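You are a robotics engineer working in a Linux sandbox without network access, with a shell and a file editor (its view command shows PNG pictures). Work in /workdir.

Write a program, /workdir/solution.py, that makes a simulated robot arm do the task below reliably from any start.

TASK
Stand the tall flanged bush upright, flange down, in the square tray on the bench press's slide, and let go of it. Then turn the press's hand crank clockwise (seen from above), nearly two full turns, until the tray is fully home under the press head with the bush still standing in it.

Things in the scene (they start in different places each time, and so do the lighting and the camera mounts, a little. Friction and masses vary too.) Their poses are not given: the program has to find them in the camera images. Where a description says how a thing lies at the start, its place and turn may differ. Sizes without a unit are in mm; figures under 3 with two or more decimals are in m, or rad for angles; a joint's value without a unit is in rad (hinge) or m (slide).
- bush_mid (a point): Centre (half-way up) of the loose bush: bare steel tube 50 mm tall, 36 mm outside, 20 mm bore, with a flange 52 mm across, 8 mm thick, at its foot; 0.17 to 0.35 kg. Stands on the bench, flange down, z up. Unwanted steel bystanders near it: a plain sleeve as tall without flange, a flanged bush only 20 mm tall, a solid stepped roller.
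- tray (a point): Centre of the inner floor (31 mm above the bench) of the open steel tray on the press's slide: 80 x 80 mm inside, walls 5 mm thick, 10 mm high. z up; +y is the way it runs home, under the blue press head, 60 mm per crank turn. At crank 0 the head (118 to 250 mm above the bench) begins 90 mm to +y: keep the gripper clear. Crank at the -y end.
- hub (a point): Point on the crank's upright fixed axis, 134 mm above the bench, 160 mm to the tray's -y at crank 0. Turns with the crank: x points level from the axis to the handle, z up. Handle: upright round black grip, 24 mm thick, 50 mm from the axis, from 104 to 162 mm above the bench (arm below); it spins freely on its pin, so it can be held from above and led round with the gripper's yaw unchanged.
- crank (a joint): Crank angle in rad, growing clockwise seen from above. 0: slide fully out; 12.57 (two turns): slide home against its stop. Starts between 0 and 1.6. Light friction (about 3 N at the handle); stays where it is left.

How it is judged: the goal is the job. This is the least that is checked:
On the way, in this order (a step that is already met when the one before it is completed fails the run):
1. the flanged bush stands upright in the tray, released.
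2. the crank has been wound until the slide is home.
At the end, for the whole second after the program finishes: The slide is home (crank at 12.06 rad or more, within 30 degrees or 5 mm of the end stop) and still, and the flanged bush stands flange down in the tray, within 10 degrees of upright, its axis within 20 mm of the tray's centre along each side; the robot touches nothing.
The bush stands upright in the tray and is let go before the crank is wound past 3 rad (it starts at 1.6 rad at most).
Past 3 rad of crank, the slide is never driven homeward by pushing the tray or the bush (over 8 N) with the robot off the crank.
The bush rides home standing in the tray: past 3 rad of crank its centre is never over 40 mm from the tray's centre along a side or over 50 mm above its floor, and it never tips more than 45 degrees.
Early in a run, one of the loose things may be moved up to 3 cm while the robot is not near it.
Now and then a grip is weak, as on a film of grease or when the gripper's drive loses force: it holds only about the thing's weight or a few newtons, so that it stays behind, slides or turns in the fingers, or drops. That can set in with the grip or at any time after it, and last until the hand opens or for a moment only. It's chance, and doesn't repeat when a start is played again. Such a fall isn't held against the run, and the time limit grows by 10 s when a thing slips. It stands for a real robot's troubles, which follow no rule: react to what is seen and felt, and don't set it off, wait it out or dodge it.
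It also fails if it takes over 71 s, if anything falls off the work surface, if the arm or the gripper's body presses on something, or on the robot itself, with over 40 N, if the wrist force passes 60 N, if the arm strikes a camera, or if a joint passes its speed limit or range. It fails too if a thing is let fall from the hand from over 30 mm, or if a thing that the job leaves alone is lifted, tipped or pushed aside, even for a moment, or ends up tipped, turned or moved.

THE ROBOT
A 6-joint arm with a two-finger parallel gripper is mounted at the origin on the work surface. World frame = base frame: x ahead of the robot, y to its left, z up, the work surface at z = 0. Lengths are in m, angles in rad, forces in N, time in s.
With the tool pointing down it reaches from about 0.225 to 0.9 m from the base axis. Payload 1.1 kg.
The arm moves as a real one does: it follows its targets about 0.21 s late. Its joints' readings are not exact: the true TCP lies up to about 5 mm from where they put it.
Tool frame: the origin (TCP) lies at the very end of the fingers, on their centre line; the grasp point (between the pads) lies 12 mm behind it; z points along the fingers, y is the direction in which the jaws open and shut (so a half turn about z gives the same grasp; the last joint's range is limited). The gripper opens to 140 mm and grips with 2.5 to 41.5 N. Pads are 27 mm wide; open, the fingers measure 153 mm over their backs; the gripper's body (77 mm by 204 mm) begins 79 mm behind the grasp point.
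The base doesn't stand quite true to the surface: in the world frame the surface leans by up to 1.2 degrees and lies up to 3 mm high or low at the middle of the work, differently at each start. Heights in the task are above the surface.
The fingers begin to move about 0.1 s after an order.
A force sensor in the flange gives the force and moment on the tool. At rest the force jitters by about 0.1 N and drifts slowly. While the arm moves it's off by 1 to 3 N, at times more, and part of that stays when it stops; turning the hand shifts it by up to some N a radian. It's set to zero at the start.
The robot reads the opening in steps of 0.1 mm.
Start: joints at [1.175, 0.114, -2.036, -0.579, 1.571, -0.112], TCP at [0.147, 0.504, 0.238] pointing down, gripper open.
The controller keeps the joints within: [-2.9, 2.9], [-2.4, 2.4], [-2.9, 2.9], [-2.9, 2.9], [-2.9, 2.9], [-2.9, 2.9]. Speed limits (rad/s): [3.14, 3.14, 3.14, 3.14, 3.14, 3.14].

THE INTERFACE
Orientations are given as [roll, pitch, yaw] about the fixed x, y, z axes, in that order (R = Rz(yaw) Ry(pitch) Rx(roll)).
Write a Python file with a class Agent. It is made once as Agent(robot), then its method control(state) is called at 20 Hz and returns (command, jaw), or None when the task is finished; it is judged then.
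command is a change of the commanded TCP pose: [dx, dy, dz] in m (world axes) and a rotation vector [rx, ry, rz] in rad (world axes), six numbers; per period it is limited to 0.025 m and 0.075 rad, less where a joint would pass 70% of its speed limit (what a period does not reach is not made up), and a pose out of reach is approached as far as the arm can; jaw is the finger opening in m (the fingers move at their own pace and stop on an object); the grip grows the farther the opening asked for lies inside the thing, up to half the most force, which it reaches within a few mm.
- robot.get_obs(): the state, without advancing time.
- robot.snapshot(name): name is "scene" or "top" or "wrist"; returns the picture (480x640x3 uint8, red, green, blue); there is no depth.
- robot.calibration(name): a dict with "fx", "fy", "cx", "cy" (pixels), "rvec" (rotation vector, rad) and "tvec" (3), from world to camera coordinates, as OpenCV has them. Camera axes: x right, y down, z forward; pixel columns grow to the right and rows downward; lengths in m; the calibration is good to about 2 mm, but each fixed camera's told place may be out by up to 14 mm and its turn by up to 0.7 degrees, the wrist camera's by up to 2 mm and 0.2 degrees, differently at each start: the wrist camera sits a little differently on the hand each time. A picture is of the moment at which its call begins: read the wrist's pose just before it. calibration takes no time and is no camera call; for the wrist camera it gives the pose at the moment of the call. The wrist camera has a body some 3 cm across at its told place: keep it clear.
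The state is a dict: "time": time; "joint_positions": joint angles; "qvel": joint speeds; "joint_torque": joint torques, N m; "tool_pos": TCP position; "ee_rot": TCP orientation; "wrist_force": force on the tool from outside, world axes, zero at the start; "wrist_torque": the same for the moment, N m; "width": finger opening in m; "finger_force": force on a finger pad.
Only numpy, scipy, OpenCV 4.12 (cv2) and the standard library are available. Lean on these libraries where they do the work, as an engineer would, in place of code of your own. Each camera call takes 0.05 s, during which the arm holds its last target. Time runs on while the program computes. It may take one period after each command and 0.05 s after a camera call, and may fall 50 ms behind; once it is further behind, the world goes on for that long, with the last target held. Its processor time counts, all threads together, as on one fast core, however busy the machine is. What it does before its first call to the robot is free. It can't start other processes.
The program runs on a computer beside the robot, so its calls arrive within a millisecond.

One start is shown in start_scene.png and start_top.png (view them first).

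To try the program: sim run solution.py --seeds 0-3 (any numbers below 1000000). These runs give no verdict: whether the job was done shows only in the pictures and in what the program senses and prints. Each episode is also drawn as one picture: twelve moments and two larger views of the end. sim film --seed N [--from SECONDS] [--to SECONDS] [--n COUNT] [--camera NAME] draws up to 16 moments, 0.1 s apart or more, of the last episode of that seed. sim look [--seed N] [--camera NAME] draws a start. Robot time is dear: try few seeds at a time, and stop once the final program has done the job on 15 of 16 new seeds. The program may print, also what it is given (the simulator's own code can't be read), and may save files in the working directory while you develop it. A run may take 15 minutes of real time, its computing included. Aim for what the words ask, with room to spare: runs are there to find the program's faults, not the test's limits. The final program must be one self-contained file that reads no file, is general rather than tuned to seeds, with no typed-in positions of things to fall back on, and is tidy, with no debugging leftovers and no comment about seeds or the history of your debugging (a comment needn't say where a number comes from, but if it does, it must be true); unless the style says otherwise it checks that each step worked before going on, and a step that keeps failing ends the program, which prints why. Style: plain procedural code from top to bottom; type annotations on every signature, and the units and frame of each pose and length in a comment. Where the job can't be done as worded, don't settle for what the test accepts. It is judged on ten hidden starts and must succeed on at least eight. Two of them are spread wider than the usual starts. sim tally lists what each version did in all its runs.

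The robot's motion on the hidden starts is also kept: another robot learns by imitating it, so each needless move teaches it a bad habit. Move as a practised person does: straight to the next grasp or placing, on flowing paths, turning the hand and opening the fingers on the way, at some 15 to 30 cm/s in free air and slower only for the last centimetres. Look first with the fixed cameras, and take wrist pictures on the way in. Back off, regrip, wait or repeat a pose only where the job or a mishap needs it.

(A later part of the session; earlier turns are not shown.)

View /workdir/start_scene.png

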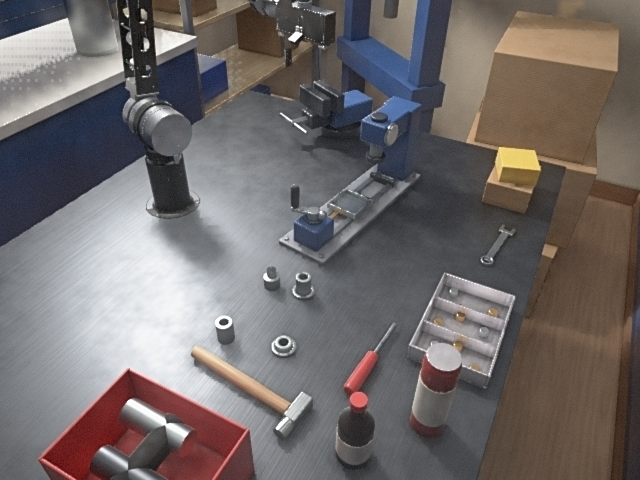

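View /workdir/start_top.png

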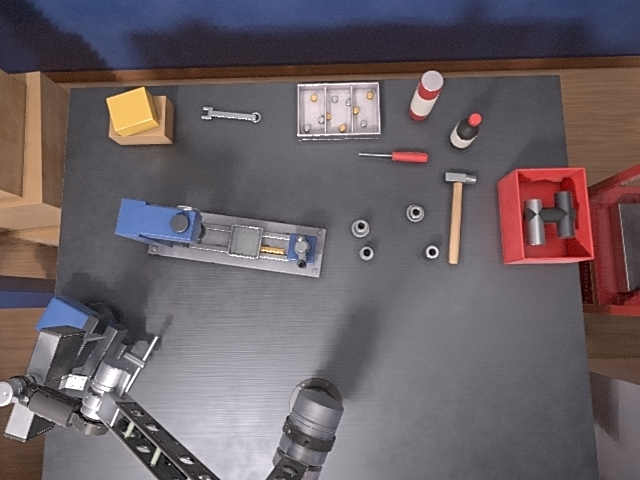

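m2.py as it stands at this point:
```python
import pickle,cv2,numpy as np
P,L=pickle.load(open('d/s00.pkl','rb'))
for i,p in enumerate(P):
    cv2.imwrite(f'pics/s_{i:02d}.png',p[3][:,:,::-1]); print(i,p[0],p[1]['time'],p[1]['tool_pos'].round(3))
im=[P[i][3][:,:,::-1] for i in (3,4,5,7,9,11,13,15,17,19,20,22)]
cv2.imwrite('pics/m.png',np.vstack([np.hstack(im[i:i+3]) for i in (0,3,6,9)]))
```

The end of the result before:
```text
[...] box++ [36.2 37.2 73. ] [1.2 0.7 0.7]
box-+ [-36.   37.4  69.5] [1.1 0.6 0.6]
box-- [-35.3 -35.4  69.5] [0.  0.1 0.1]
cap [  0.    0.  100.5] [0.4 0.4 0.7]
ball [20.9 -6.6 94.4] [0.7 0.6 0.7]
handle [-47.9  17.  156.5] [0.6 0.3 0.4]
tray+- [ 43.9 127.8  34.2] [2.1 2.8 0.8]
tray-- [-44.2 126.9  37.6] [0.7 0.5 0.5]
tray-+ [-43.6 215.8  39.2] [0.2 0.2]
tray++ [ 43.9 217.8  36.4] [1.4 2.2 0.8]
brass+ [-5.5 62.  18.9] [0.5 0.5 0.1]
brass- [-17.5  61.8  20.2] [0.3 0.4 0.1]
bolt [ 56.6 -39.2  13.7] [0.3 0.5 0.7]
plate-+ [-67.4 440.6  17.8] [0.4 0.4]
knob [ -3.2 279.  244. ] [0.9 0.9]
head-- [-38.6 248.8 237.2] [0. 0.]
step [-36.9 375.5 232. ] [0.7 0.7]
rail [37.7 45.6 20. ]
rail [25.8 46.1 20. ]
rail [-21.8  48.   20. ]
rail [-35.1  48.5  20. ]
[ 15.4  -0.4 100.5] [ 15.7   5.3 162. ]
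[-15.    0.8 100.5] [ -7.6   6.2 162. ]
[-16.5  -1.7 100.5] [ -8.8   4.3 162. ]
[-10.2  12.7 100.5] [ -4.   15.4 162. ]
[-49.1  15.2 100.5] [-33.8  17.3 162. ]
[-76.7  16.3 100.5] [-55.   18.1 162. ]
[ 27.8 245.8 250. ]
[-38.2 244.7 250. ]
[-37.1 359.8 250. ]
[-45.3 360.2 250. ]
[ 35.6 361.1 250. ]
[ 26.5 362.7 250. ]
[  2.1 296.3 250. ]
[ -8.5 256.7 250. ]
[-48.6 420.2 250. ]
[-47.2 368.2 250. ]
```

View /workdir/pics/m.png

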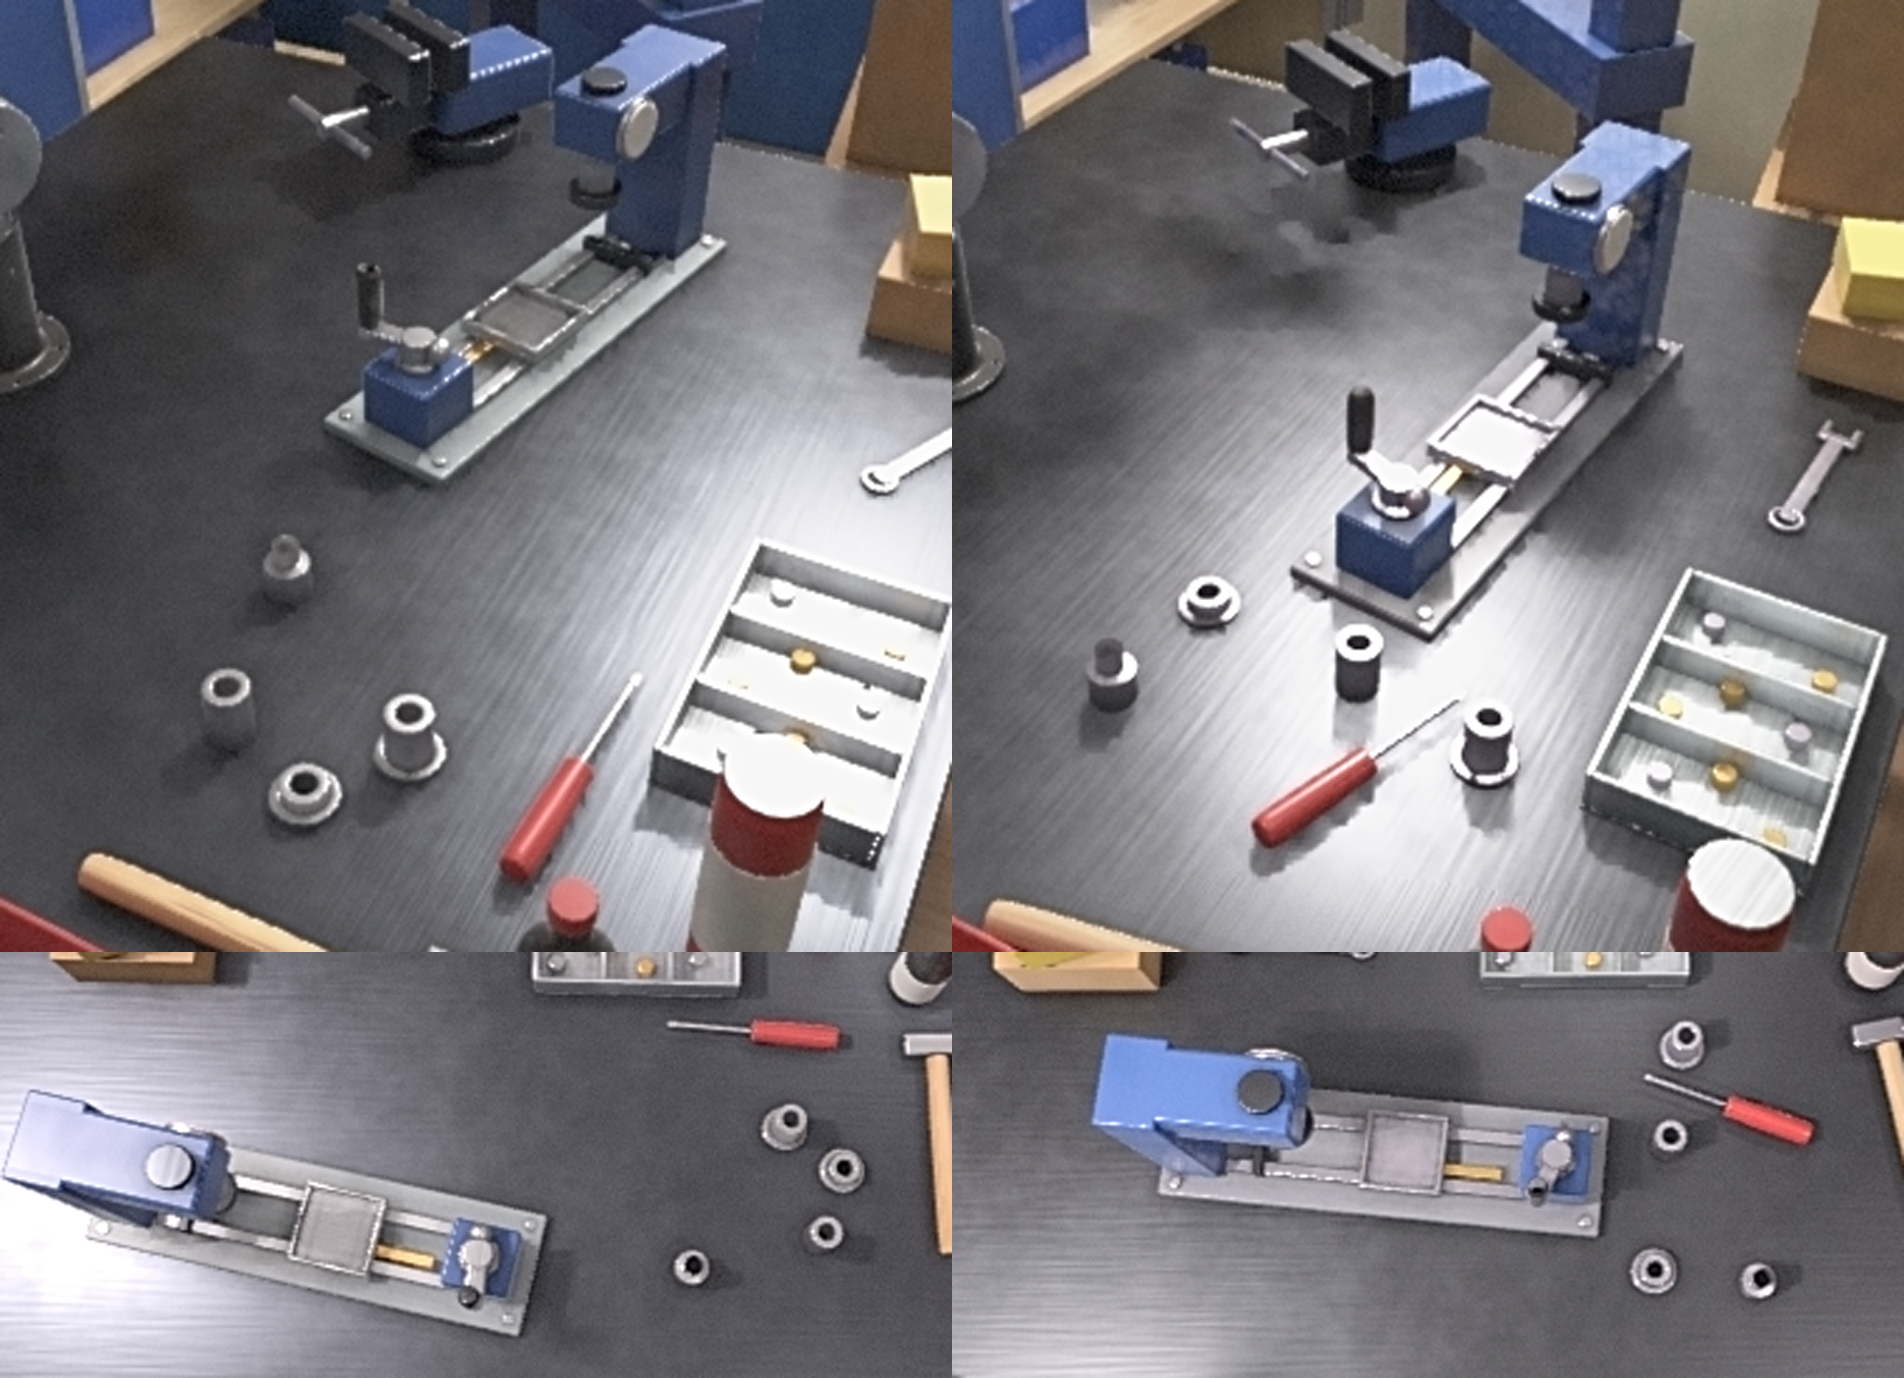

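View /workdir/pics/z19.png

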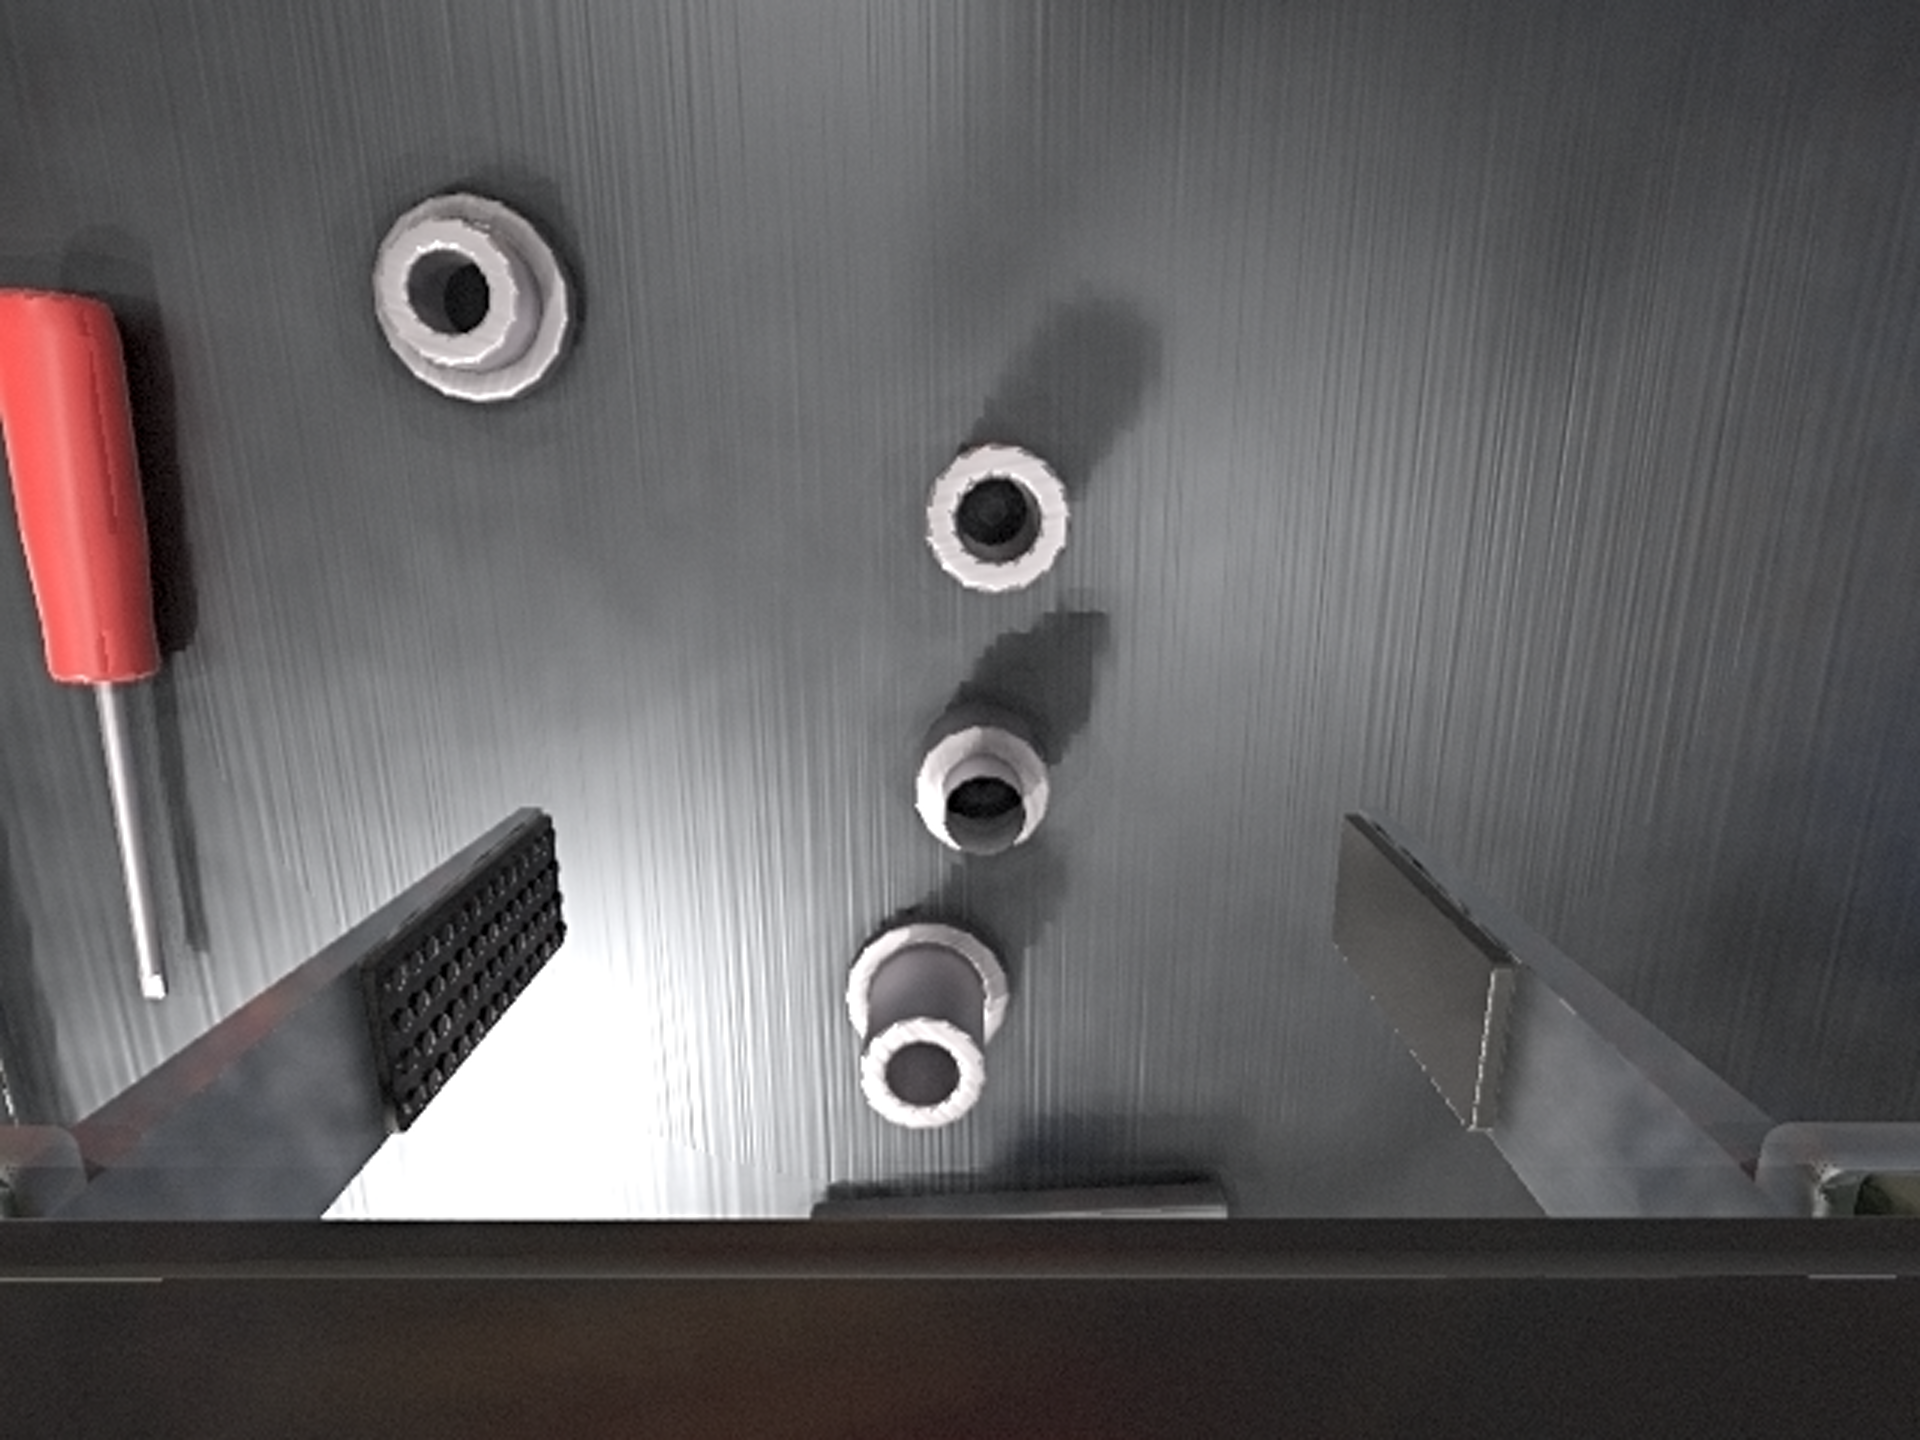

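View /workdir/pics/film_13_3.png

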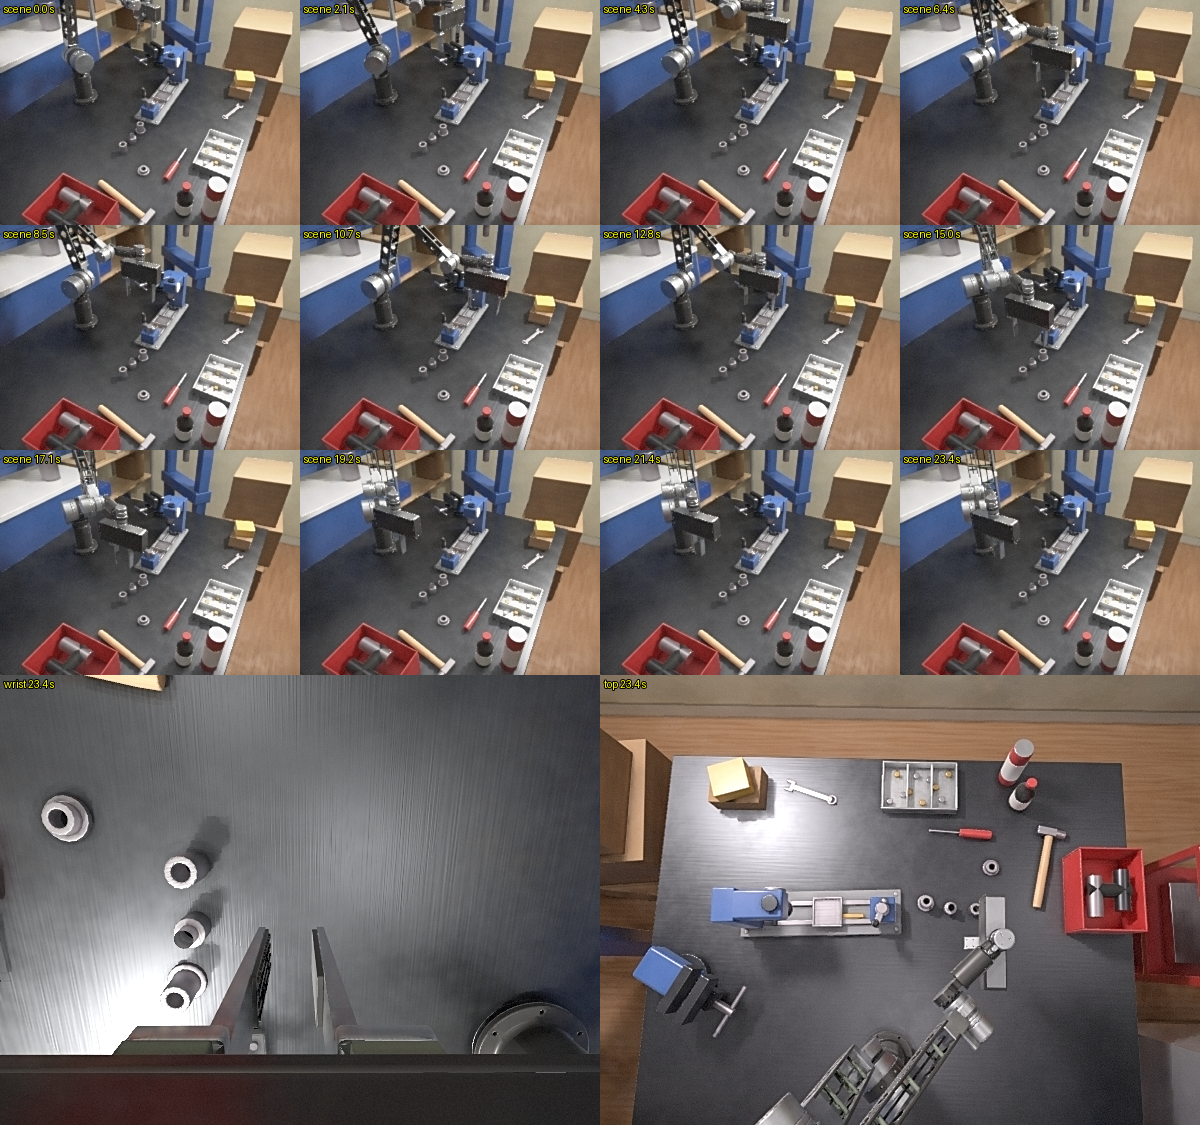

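```bash
cd /workdir; cat > vis.py <<'E'
"""Stand the tall flanged bush in the press's tray, then wind the tray home with the crank.

Units are m, rad, s and N unless a comment says otherwise.  Frames:
  world: the robot's base frame.
  tool:  origin at the TCP, z along the fingers, y the way the jaws move; the camera is on its +x side.
  press: origin on the bench under the crank's axis, z up, +y the way the tray runs home.
  part:  origin at the centre of a turned part's foot, z along its axis.
"""
from dataclasses import dataclass, field
from typing import Any, Callable, Generator, Optional

import cv2
import numpy as np
from scipy.ndimage import maximum_filter
from scipy.optimize import least_squares
from scipy.spatial.transform import Rotation

cv2.setNumThreads(1)

Array = np.ndarray
UP = np.array([0.0, 0.0, 1.0])

# ---------------------------------------------------------------- shapes

# Turned parts, as stacks of cylinders (radius, bottom, top), m, part frame.
BUSH = ((0.026, 0.0, 0.008), (0.018, 0.008, 0.050))
SHORT_BUSH = ((0.026, 0.0, 0.008), (0.018, 0.008, 0.020))
SLEEVE = ((0.018, 0.0, 0.050),)
BORE_RADIUS = 0.010  # m
TUBE_RADIUS = 0.018  # m
FLANGE_RADIUS = 0.026  # m
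BUSH_HEIGHT = 0.050  # m

# The press, m, press frame.  Boxes are (low corner, high corner).
PLATE = ((-0.069, -0.054, 0.0), (0.069, 0.441, 0.011))
GEARBOX = ((-0.037, -0.037, 0.011), (0.037, 0.037, 0.073))
HEAD = ((-0.035, 0.250, 0.180), (0.035, 0.370, 0.240))
RAM = ((-0.022, 0.258, 0.118), (0.022, 0.302, 0.180))
COLUMN = ((-0.043, 0.370, 0.011), (0.043, 0.440, 0.240))
RAILS = (0.024, 0.036, 0.022)  # inner x, outer x, top
RACK = (-0.0175, -0.0055, -0.110, 0.023)  # x from, x to, its end's y from the tray's centre, top
CAP = (0.0153, 0.104)  # the hub's cap: radius, top
ARM = (0.0075, 0.101)  # the crank's arm: half width, top
TRAY_Y = 0.160  # the tray's centre at crank 0
TRAY_FLOOR, TRAY_RIM = 0.031, 0.041
TRAY_INSIDE, TRAY_OUTSIDE = 0.040, 0.045  # half widths
CRANK_RADIUS = 0.050
HANDLE_RADIUS, HANDLE_FOOT, HANDLE_TOP = 0.012, 0.104, 0.162
FEED = 0.060 / (2 * np.pi)  # m of slide per rad of crank
CRANK_HOME = 4 * np.pi  # rad

# A press pose is a vector: the origin (m, world), roll, pitch and yaw (rad, world), the slide's
# travel from fully out (m) and the handle's bearing (rad, anticlockwise from press +x).
YAW, SLIDE, BEARING = 5, 6, 7
# A part pose is a vector: the foot's centre (m, world), then the axis's lean from upright and the
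# heading it leans to (rad, world).
LEAN, HEADING = 3, 4


class Failure(Exception):
    """A step that did not work and cannot be retried."""


# ---------------------------------------------------------------- pictures

@dataclass
class View:
    """One picture and the pose of its camera."""
    image: Array  # RGB
    matrix: Array  # 3 x 4, from world (m) to pixels
    eye: Array  # the camera's place, m, world
    grad_x: Array  # colour gradients, grey levels per pixel
    grad_y: Array
    grain: Array  # edge direction as (cos, sin) of twice its normal's angle, fading out on weak edges
    clear: Array  # True where the robot's own hand does not hide the scene


def pixels(matrix: Array, points: Array) -> Array:
    """Pixel positions of points (m, world)."""
    seen = points @ matrix[:, :3].T + matrix[:, 3]
    return seen[..., :2] / np.maximum(seen[..., 2:], 1e-3)


def box_corners(box: tuple) -> Array:
    """The eight corners of a box, in the box's own frame and units."""
    return np.array(np.meshgrid(*zip(*box))).reshape(3, -1).T


def make_view(image: Array, calibration: dict, hand: Optional[dict]) -> View:
    """Prepare a picture; hand is the robot's state for a wrist picture, else None."""
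    turn = cv2.Rodrigues(np.asarray(calibration["rvec"], float))[0]
    shift = np.asarray(calibration["tvec"], float).ravel()
    lens = np.array([[calibration["fx"], 0, calibration["cx"]], [0, calibration["fy"], calibration["cy"]], [0, 0, 1]])
    matrix = lens @ np.c_[turn, shift]
    smooth = cv2.GaussianBlur(image, (3, 3), 0.6)
    grad_x = cv2.Sobel(smooth, cv2.CV_32F, 1, 0, scale=1 / 8)
    grad_y = cv2.Sobel(smooth, cv2.CV_32F, 0, 1, scale=1 / 8)
    mean = np.full((1, 3), 1 / 3, np.float32)
    xx, yy, xy = (cv2.transform(a * b, mean) for a, b in ((grad_x, grad_x), (grad_y, grad_y), (grad_x, grad_y)))
    strength = xx + yy + 10.0 ** 2
    grain = cv2.merge([(xx - yy) / strength, 2 * xy / strength])
    clear = np.zeros(image.shape[:2], np.uint8)
    clear[3:-3, 3:-3] = 1
    if hand is not None:
        half = hand["width"] / 2  # m; the boxes are the body and the fingers, tool frame
        boxes = [((-0.04, -0.2, -0.12), (0.033, 0.2, -0.085))]
        boxes += [((-0.015, side * (half - 0.002), -0.09), (0.015, side * (half + 0.009), 0.002)) for side in (-1, 1)]
        tool = Rotation.from_euler("xyz", hand["ee_rot"])
        for box in boxes:
            corners = pixels(matrix, tool.apply(box_corners(box)) + hand["tool_pos"])
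            cv2.fillConvexPoly(clear, cv2.convexHull(corners.astype(np.int32)), 0)
    return View(image, matrix, -turn.T @ shift, grad_x, grad_y, grain, clear > 0)


def in_sight(view: View, points: Array) -> Array:
    """Which points (m, world) fall in the picture and beside the hand."""
    column, row = np.moveaxis(np.rint(pixels(view.matrix, points)).astype(int), -1, 0)
    return view.clear[row.clip(0, view.clear.shape[0] - 1), column.clip(0, view.clear.shape[1] - 1)]


def at_height(view: View, points: Array, height: float) -> Array:
    """Slide points (m, world) along their lines of sight to a height (m, world)."""
    ray = points - view.eye
    return view.eye + ray * (height - view.eye[2]) / ray[..., 2:]


def plan_view(view: View, layer: Array, centre: Array, reach: float, step: float) -> tuple[Array, Array]:
    """Redraw a picture layer on the level square within reach (m) of centre (m, world), in cells of
    step (m).  Returns it, rows along y and columns along x, and the first cell's place (m, world)."""
    size = int(2 * reach / step) + 1
    first = centre - [reach, reach, 0]
    to_world = np.array([[step, 0, first[0]], [0, step, first[1]], [0, 0, first[2]], [0, 0, 1]])
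    flags = cv2.INTER_LINEAR | cv2.WARP_INVERSE_MAP
    return cv2.warpPerspective(layer, view.matrix @ to_world, (size, size), flags=flags), first


def peaks(response: Array, first: Array, step: float, floor: float, count: int) -> Array:
    """Places (m, world) of a plan view's strongest separate peaks above floor, best first."""
    rows, columns = np.nonzero((response == maximum_filter(response, int(0.04 / step) | 1)) & (response > floor))
    best = np.argsort(-response[rows, columns])[:count]
    return first + step * np.c_[columns[best], rows[best], np.zeros(len(best))]


def sample(layer: Array, spots: Array) -> Array:
    """Values of a picture layer at a two-dimensional table of pixel positions."""
    return cv2.remap(layer, spots.astype(np.float32), None, cv2.INTER_LINEAR)


# ---------------------------------------------------------------- outlines and their fit to pictures
# An outline is an array (n, 2, 3): n edge points, each with a second point 1 mm along its edge, in m.

def line(start: tuple, end: tuple, spacing: float = 0.008) -> Array:
    """Outline of a straight edge, a point every spacing (m), in the frame of its ends."""
    span = np.subtract(end, start)
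    length = np.linalg.norm(span)
    count = max(2, round(length / spacing))
    points = start + np.outer((np.arange(count) + 0.5) / count, span)
    return np.stack([points, points + 0.001 * span / length], 1)


def rectangle(x0: float, y0: float, x1: float, y1: float, z: float, spacing: float = 0.008) -> Array:
    """Outline of a level rectangle (m, in the frame of its corners)."""
    corners = [(x0, y0, z), (x1, y0, z), (x1, y1, z), (x0, y1, z)]
    return np.concatenate([line(corners[i - 1], corners[i], spacing) for i in range(4)])


def circle(radius: float, z: float, count: int = 24) -> Array:
    """Outline of a level circle about its frame's z axis (m)."""
    angle = np.linspace(0, 2 * np.pi, count, endpoint=False)[:, None] + [0, 0.001 / radius]
    return np.stack([radius * np.cos(angle), radius * np.sin(angle), np.full_like(angle, z)], -1)


def flanks(radius: float, bottom: float, top: float, eye: Array) -> Array:
    """Outline of the two sides of a cylinder about z as seen from eye (all m, the cylinder's frame)."""
    spread = np.arccos(min(1.0, radius / max(np.hypot(*eye[:2]), 1e-6)))
    sides = [radius * np.array([np.cos(a), np.sin(a)]) for a in np.arctan2(eye[1], eye[0]) + np.array([-spread, spread])]
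    return np.concatenate([line((*side, bottom), (*side, top), 0.006) for side in sides])


def behind_box(points: Array, eye: Array, box: tuple) -> Array:
    """Which points a box hides from eye (all m, one frame)."""
    ray = eye - points + 1e-9
    low, high = (np.add(box[0], 0.001) - points) / ray, (np.subtract(box[1], 0.001) - points) / ray
    return np.maximum(np.minimum(low, high).max(1), 0) < np.maximum(low, high).min(1)


def behind_cylinder(points: Array, eye: Array, cylinder: tuple) -> Array:
    """Which points a cylinder (radius, bottom, top) about z hides from eye (all m, one frame)."""
    radius, bottom, top = cylinder
    ray = eye - points + 1e-9
    ends = np.sort((np.array([bottom + 0.0003, top - 0.0003]) - points[:, 2:]) / ray[:, 2:], 1)
    nearest = -(points[:, :2] * ray[:, :2]).sum(1) / (ray[:, :2] ** 2).sum(1)
    nearest = np.clip(nearest, np.maximum(ends[:, 0], 0), ends[:, 1])
    return (ends[:, 1] > 0) & (np.hypot(*(points + nearest[:, None] * ray)[:, :2].T) < radius - 0.0003)


def edge_normals(view: View, outline: Array) -> tuple[Array, Array]:
    """Pixel positions and unit normals of an outline (m, world)."""
    seen = pixels(view.matrix, outline)
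    along = seen[..., 1, :] - seen[..., 0, :]
    return seen[..., 0, :], along[..., ::-1] * [1, -1] / (np.linalg.norm(along, axis=-1, keepdims=True) + 1e-9)


def match(view: View, outline: Array, shifts: Array) -> Array:
    """How well an outline (m, world) lies on the picture's edges, up to 1, at each shift (m, world)."""
    if len(outline) < 8:
        return np.zeros(len(shifts))
    _, normal = edge_normals(view, outline)
    points = (outline[:, 0] @ view.matrix[:, :3].T + view.matrix[:, 3]).astype(np.float32)
    moves = (shifts @ view.matrix[:, :3].T).astype(np.float32)
    column, row, depth = (np.add.outer(moves[:, i], points[:, i]) for i in range(3))
    grain = cv2.remap(view.grain, column / depth, row / depth, cv2.INTER_LINEAR)
    wanted = np.c_[normal[:, 0] ** 2 - normal[:, 1] ** 2, 2 * normal[:, 0] * normal[:, 1]].astype(np.float32)
    return grain.reshape(len(shifts), -1) @ wanted.ravel() / len(outline)


def level_grid(reach: float, step: float) -> Array:
    """Level shifts (m, world) on a square grid, out to a radius of reach (m)."""
    ticks = step * np.arange(-round(reach / step), round(reach / step) + 1)
    grid = np.array(np.meshgrid(ticks, ticks, [0.0])).reshape(3, -1).T
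    return grid[np.linalg.norm(grid, axis=1) <= reach + step / 2]


def nearest_edges(view: View, outline: Array, reach: int) -> tuple[Array, Array, Array]:
    """For each point of an outline (m, world): the pixel position of the strongest edge within reach
    (pixels) across it, the normal there and a weight from 0 to 1."""
    spot, normal = edge_normals(view, outline)
    offsets = np.arange(-reach, reach + 0.25, 0.5)
    spots = spot[:, None] + offsets[:, None] * normal[:, None]
    across = sample(view.grad_x, spots) * normal[:, None, :1] + sample(view.grad_y, spots) * normal[:, None, 1:]
    strength = np.linalg.norm(across, axis=2)
    best = (strength * np.exp(-0.5 * (offsets / reach) ** 2)).argmax(1)
    around = np.take_along_axis(strength, (best[:, None] + np.arange(-2, 3)).clip(0, len(offsets) - 1), 1)
    offset = offsets[best] + around ** 2 @ np.arange(-1, 1.25, 0.5) / ((around ** 2).sum(1) + 1e-9)
    return spot + offset[:, None] * normal, normal, around[:, 2] / (around[:, 2] + 20.0)


def fit(views: list[View], placers: list[Callable[[Array], Array]], guess: Array, spread: Array,
        reaches: tuple = (3, 2)) -> Array:
    """The pose near guess (within about spread, same units) whose outlines lie best on the pictures'
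    edges.  Each view's placer gives the outline (m, world) it would see at a pose."""
    def misfit(change: Array, edges: list) -> Array:
        """Distances from the edges (pixels), and from the guess (in spreads)."""
        pose = guess + spread * change
        gaps = [weight * ((pixels(view.matrix, placer(pose)[:, 0]) - spot) * normal).sum(1)
                for view, placer, (spot, normal, weight) in zip(views, placers, edges)]
        gaps = np.concatenate(gaps)
        return np.r_[gaps / (1 + (gaps / 0.7) ** 2) ** 0.25, 2 * change]

    change = np.zeros(len(guess))
    for reach in reaches:
        edges = [nearest_edges(view, placer(guess + spread * change), reach) for view, placer in zip(views, placers)]
        change = least_squares(misfit, change, args=(edges,), method="lm", ftol=1e-2, max_nfev=3 * (len(guess) + 1)).x
    return guess + spread * change


# ---------------------------------------------------------------- finding the press

def spin(angle: float) -> Array:
    """Matrix of a turn (rad) about z."""
    return cv2.Rodrigues(angle * UP)[0]


def press_axes(press: Array) -> Array:
    """Matrix that turns press directions into world directions."""
    return spin(press[YAW]) @ cv2.Rodrigues(np.r_[press[3:5], 0.0])[0]


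def from_press(press: Array, points: Any) -> Array:
    """Points (m, press frame) in the world frame."""
    return np.asarray(points) @ press_axes(press).T + press[:3]


def to_press(press: Array, points: Array) -> Array:
    """Points (m, world) in the press frame."""
    return (points - press[:3]) @ press_axes(press)


def frame_outline() -> Array:
    """Edges of the press's fixed parts (m, press frame)."""
    tops = [rectangle(*low[:2], *high, spacing) for (low, high), spacing in ((PLATE, 0.012), (GEARBOX, 0.006))]
    rails = [line((side * x, 0.040, RAILS[2]), (side * x, 0.340, RAILS[2]), 0.025) for side in (-1, 1) for x in RAILS[:2]]
    return np.concatenate(tops + rails + [circle(*CAP)])


def slide_outline() -> Array:
    """Edges of the tray's rim and of the rack that drives it, at crank 0 (m, press frame)."""
    rim = [rectangle(-half, -half, half, half, TRAY_RIM) for half in (TRAY_INSIDE, TRAY_OUTSIDE)]
    left, right, end, top = RACK
    rack = [line((x, end, top), (x, -0.055, top)) for x in (left, right)] + [line((left, end, top), (right, end, top), 0.002)]
    return np.concatenate(rim + rack) + [0, TRAY_Y, 0]


def crank_outline(eye: Array) -> Array:
    """Edges of the crank's arm and handle as seen from eye (m, press frame turned to the handle)."""
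    axis = np.array([CRANK_RADIUS, 0, 0])
    arm = np.concatenate([line((0.017, y, ARM[1]), (0.041, y, ARM[1]), 0.003) for y in (-ARM[0], ARM[0])])
    arm = arm[~behind_cylinder(arm[:, 0] - axis, eye - axis, (HANDLE_RADIUS, HANDLE_FOOT, HANDLE_TOP))]
    top = circle(HANDLE_RADIUS - 0.001, HANDLE_TOP - 0.003, 16)
    sides = flanks(HANDLE_RADIUS, HANDLE_FOOT + 0.008, HANDLE_TOP - 0.008, eye - axis)
    return np.concatenate([arm, top + axis, sides + axis])


FRAME_OUTLINE, SLIDE_OUTLINE = frame_outline(), slide_outline()


def press_placer(view: View, press: Array) -> Callable[[Array], Array]:
    """A function from a press pose near this one to the outline (m, world) that the view shows."""
    eye = to_press(press, view.eye)
    travel = np.array([0, press[SLIDE], 0])
    tray = ((-TRAY_OUTSIDE, TRAY_Y + press[SLIDE] - TRAY_OUTSIDE, 0.0), (TRAY_OUTSIDE, TRAY_Y + press[SLIDE] + TRAY_OUTSIDE, TRAY_RIM))

    def shown(points: Array) -> Array:
        """Which points (m, press frame) nothing hides."""
        hidden = np.any([behind_box(points, eye, box) for box in (GEARBOX, HEAD, RAM, COLUMN, tray)], 0)
        return ~hidden & in_sight(view, from_press(press, points))

    crank = crank_outline(eye @ spin(press[BEARING]))
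    crank = crank[shown(crank[:, 0] @ spin(press[BEARING]).T)]
    frame = FRAME_OUTLINE[shown(FRAME_OUTLINE[:, 0])]
    slide = SLIDE_OUTLINE[shown(SLIDE_OUTLINE[:, 0] + travel)]
    return lambda pose: from_press(pose, np.concatenate([frame, slide + [0, pose[SLIDE], 0], crank @ spin(pose[BEARING]).T]))


def press_match(view: View, press: Array) -> float:
    """How well the press at this pose agrees with the picture, up to 1."""
    return float(match(view, press_placer(view, press)(press), np.zeros((1, 3)))[0])


def align_press(view: View, press: Array, reach: float) -> Array:
    """The press pose shifted, level, by up to reach (m) to where the picture shows it."""
    outline = press_placer(view, press)(press)[::2]
    shifts = level_grid(reach, 0.002)
    return press + np.r_[shifts[match(view, outline, shifts).argmax()], np.zeros(5)]


def find_slide(views: list[View], press: Array, least: float, most: float) -> Array:
    """The press pose with the slide's travel, from least to most (m), that the pictures show."""
    travels = np.arange(least, most, 0.0005)
    outline = from_press(press, SLIDE_OUTLINE)
    shifts = np.outer(travels, press_axes(press)[:, 1])
    scores = sum(match(view, outline[in_sight(view, outline[:, 0] + shifts.mean(0))], shifts) for view in views)
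    return np.r_[press[:SLIDE], travels[scores.argmax()], press[BEARING]]


def find_handle(views: list[View], presses: list[Array], bearings: Array) -> float:
    """Which of the handle's bearings (rad, press frame) the pictures show, each at its own press pose."""
    scores = np.zeros(len(bearings))
    for view, press in zip(views, presses):
        eye = to_press(press, view.eye)
        for i, bearing in enumerate(bearings):
            outline = from_press(press, crank_outline(eye @ spin(bearing)) @ spin(bearing).T)
            scores[i] += match(view, outline, np.zeros((1, 3)))[0]
    return float(bearings[scores.argmax()])


def blueness(view: View) -> Array:
    """A layer that is 1 on blue paint and 0 on grey."""
    red, green, blue = cv2.split(view.image.astype(np.float32))
    return np.clip((blue - red - 0.08 * blue - 4) / 25, 0, 1) * (green >= red - 5)


def find_press(top: View) -> Array:
    """The press pose in the top picture: a blue square on a pale plate, a blue head in line with it."""
    step = 0.004  # m
    blue = blueness(top)
    plan, first = plan_view(top, blue, np.array([0.4, 0.0, GEARBOX[1][2]]), 0.6, step)
    lone_square = 2 * cv2.blur(plan, (19, 19)) - 3 * cv2.blur(plan, (41, 41))
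    yaws = np.radians(np.arange(-180, 180, 1.5))
    turns = Rotation.from_euler("z", yaws).as_matrix()
    on_head = line((0, 0.310, HEAD[1][2]), (0, 0.430, HEAD[1][2]))[:, 0]
    trials = []
    for place in peaks(lone_square, first, step, 0.1, 5) * [1, 1, 0]:
        head_is_blue = sample(blue, pixels(top.matrix, on_head @ turns.transpose(0, 2, 1) + place)).mean(1)
        for i in np.argsort(-head_is_blue)[:16]:
            shifts = level_grid(0.012, 0.003)
            scores = match(top, FRAME_OUTLINE[::2] @ turns[i].T + place, shifts)
            trials.append((scores.max() + 0.1 * head_is_blue[i], np.r_[place + shifts[scores.argmax()], 0, 0, yaws[i], 0.008, 0]))
    if not trials:
        raise Failure("no press in the top picture")
    return max(trials, key=lambda trial: trial[0])[1]


# ---------------------------------------------------------------- finding the turned parts

def part_axes(pose: Array) -> Array:
    """Matrix that turns part directions into world directions."""
    return spin(pose[HEADING]) @ cv2.Rodrigues(np.array([0, pose[LEAN], 0]))[0]


def part_placer(view: View, shape: tuple, pose: Array) -> Callable[[Array], Array]:
    """A function from a part pose near this one to the outline (m, world) that the view shows."""
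    eye = (view.eye - pose[:3]) @ part_axes(pose)
    edges = [circle(BORE_RADIUS, shape[-1][2] if eye[2] > 0 else 0.0, 16), circle(shape[0][0], 0.0, 16)]
    for radius, bottom, top in shape:
        edges.append(circle(radius, top, round(1400 * radius)))
        if np.hypot(*eye[:2]) > 0.15 * abs(eye[2]):
            edges.append(flanks(radius, bottom, top, eye))
    outline = np.concatenate(edges)
    hidden = np.any([behind_cylinder(outline[:, 0], eye, cylinder) for cylinder in shape], 0)
    outline = outline[~hidden & in_sight(view, outline[:, 0] @ part_axes(pose).T + pose[:3])]
    return lambda near: outline @ part_axes(near).T + near[:3]


def find_rings(view: View, centre: Array, reach: float, count: int) -> Array:
    """Places (m, world) that look like a bright tube end round a dark bore, on the level of centre
    (m, world) and within reach (m) of it."""
    step = 0.002  # m
    plan, first = plan_view(view, cv2.cvtColor(view.image, cv2.COLOR_RGB2GRAY), centre, reach, step)
    radius = step * np.hypot(*np.mgrid[-9:10, -9:10])
    bore, ring = radius < BORE_RADIUS - 0.002, (radius > BORE_RADIUS + 0.001) & (radius < TUBE_RADIUS - 0.001)
    plan = plan.astype(np.float32)
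    inside, around, around_squared = (cv2.filter2D(layer, -1, (mask / mask.sum()).astype(np.float32))
                                      for layer, mask in ((plan, bore), (plan, ring), (plan ** 2, ring)))
    unevenness = np.sqrt(np.maximum(around_squared - around ** 2, 0))
    return peaks((around - inside - 0.7 * unevenness) / (around + 40), first, step, 0.08, count)


def shape_match(view: View, ring: Array, shape: tuple, ground: float) -> tuple[float, Array]:
    """How well a part of this shape, standing at height ground (m, world) with its top in line with
    ring (m, world), agrees with the picture, and its foot (m, world)."""
    foot = at_height(view, ring, ground + shape[-1][2]) - shape[-1][2] * UP
    pose = np.r_[foot, 0, 0]
    shifts = level_grid(0.003, 0.001)
    scores = match(view, part_placer(view, shape, pose)(pose), shifts)
    return float(scores.max()), foot + shifts[scores.argmax()]
E
cat > t1.py <<'E'
import pickle,time,glob,sys
from vis import *
np.set_printoptions(precision=3,suppress=True,linewidth=200)
def draw(v,ol,s=3,im=None,col=(0,255,0)):
    if im is None: im=cv2.resize(v.image[:,:,::-1],None,fx=s,fy=s,interpolation=cv2.INTER_CUBIC)
    for u in pixels(v.matrix,ol[:,0]): cv2.circle(im,tuple(np.rint((u+.5)*s-.5).astype(int)),1,col,-1)
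    return im
SP=np.array([.02,.02,.005,.01,.01,.05,.01,.2])
if __name__=='__main__':
  ims=[]
  for f in sorted(glob.glob('d/g*.pkl')):
    d=pickle.load(open(f,'rb'));t=time.process_time()
    top=make_view(d['top'],d['cal_top'],None);sc=make_view(d['scene'],d['cal_scene'],None);t1=time.process_time()
    p=find_press(top);t2=time.process_time()
    p=fit([top],[press_placer(top,p)],p,SP)
    p=find_slide([top],p,-.003,.02)
    q=align_press(sc,p,.045);t3=time.process_time()
    p[7]=q[7]=find_handle([top,sc],[p,q],np.arange(0,6.28,.12));t4=time.process_time()
    p=fit([top],[press_placer(top,p)],p,SP);q=fit([sc],[press_placer(sc,q)],q,SP);t5=time.process_time()
    print(f,p,(q-p)[:3],round(press_match(top,p),2),round(press_match(sc,q),2),'phase',np.degrees(p[7]+p[6]/FEED).round(),np.diff([t,t1,t2,t3,t4,t5]))
    ims.append(np.hstack([draw(top,press_placer(top,p)(p),2)[240:640,140:780],draw(sc,press_placer(sc,q)(q),2)[220:620,540:860]]))
  cv2.imwrite('pics/m.png',np.vstack([np.hstack(ims[i:i+2]) for i in range(0,8,2)]))
E
python3 t1.py
```

View /workdir/pics/m.png

```text
d/g00.pkl [0.604 0.125 0.001 0.003 0.003 0.226 0.001 3.632] [ 0.018 -0.025  0.001] 0.6 0.54 phase 216.0 [0.017 0.015 0.014 0.099 0.063]
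d/g01.pkl [ 0.445  0.088  0.003  0.    -0.005 -0.205  0.007  3.302] [-0.02   0.009  0.001] 0.61 0.52 phase 234.0 [0.078 0.066 0.033 0.096 0.065]
d/g02.pkl [ 0.434  0.016  0.002 -0.001 -0.005  0.041  0.01   2.758] [ 0.004 -0.005 -0.   ] 0.63 0.51 phase 216.0 [0.048 0.079 0.047 0.095 0.063]
d/g03.pkl [ 0.561  0.096  0.004  0.002 -0.001 -0.248  0.004  3.497] [-0.021  0.023 -0.   ] 0.61 0.58 phase 225.0 [0.03  0.064 0.049 0.097 0.064]
d/g04.pkl [ 0.533 -0.046  0.001  0.005  0.001 -0.117  0.009  2.927] [-0.002 -0.013 -0.002] 0.57 0.49 phase 220.0 [0.018 0.064 0.048 0.096 0.077]
d/g05.pkl [ 0.519  0.083  0.004  0.001  0.001 -0.051  0.011  2.597] [0.001 0.006 0.002] 0.6 0.39 phase 214.0 [0.031 0.033 0.047 0.097 0.064]
d/g06.pkl [ 0.597 -0.065  0.001  0.     0.004 -0.218  0.001  3.619] [-0.002  0.007  0.004] 0.59 0.48 phase 214.0 [0.017 0.078 0.049 0.097 0.065]
d/g07.pkl [ 0.475 -0.086  0.002  0.003 -0.007 -0.133  0.009  2.989] [-0.004  0.009  0.003] 0.61 0.54 phase 224.0 [0.033 0.079 0.049 0.09  0.063]
d/g08.pkl [ 0.603  0.067  0.002 -0.001  0.001  0.136  0.003  3.411] [-0.022  0.006  0.   ] 0.58 0.6 phase 211.0 [0.018 0.064 0.047 0.096 0.077]
d/g09.pkl [0.553 0.058 0.005 0.004 0.    0.143 0.01  2.887] [ 0.021 -0.015 -0.005] 0.64 0.51 phase 227.0 [0.019 0.078 0.049 0.109 0.052]
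d/g10.pkl [ 0.52   0.024  0.002  0.003  0.004 -0.18  -0.     3.809] [0.006 0.015 0.002] 0.6 0.53 phase 217.0 [0.045 0.067 0.061 0.096 0.064]
d/g11.pkl [ 0.466 -0.044  0.003  0.    -0.002 -0.23   0.012  2.611] [ 0.006 -0.017 -0.001] 0.65 0.61 phase 221.0 [0.017 0.049 0.061 0.096 0.063]
```

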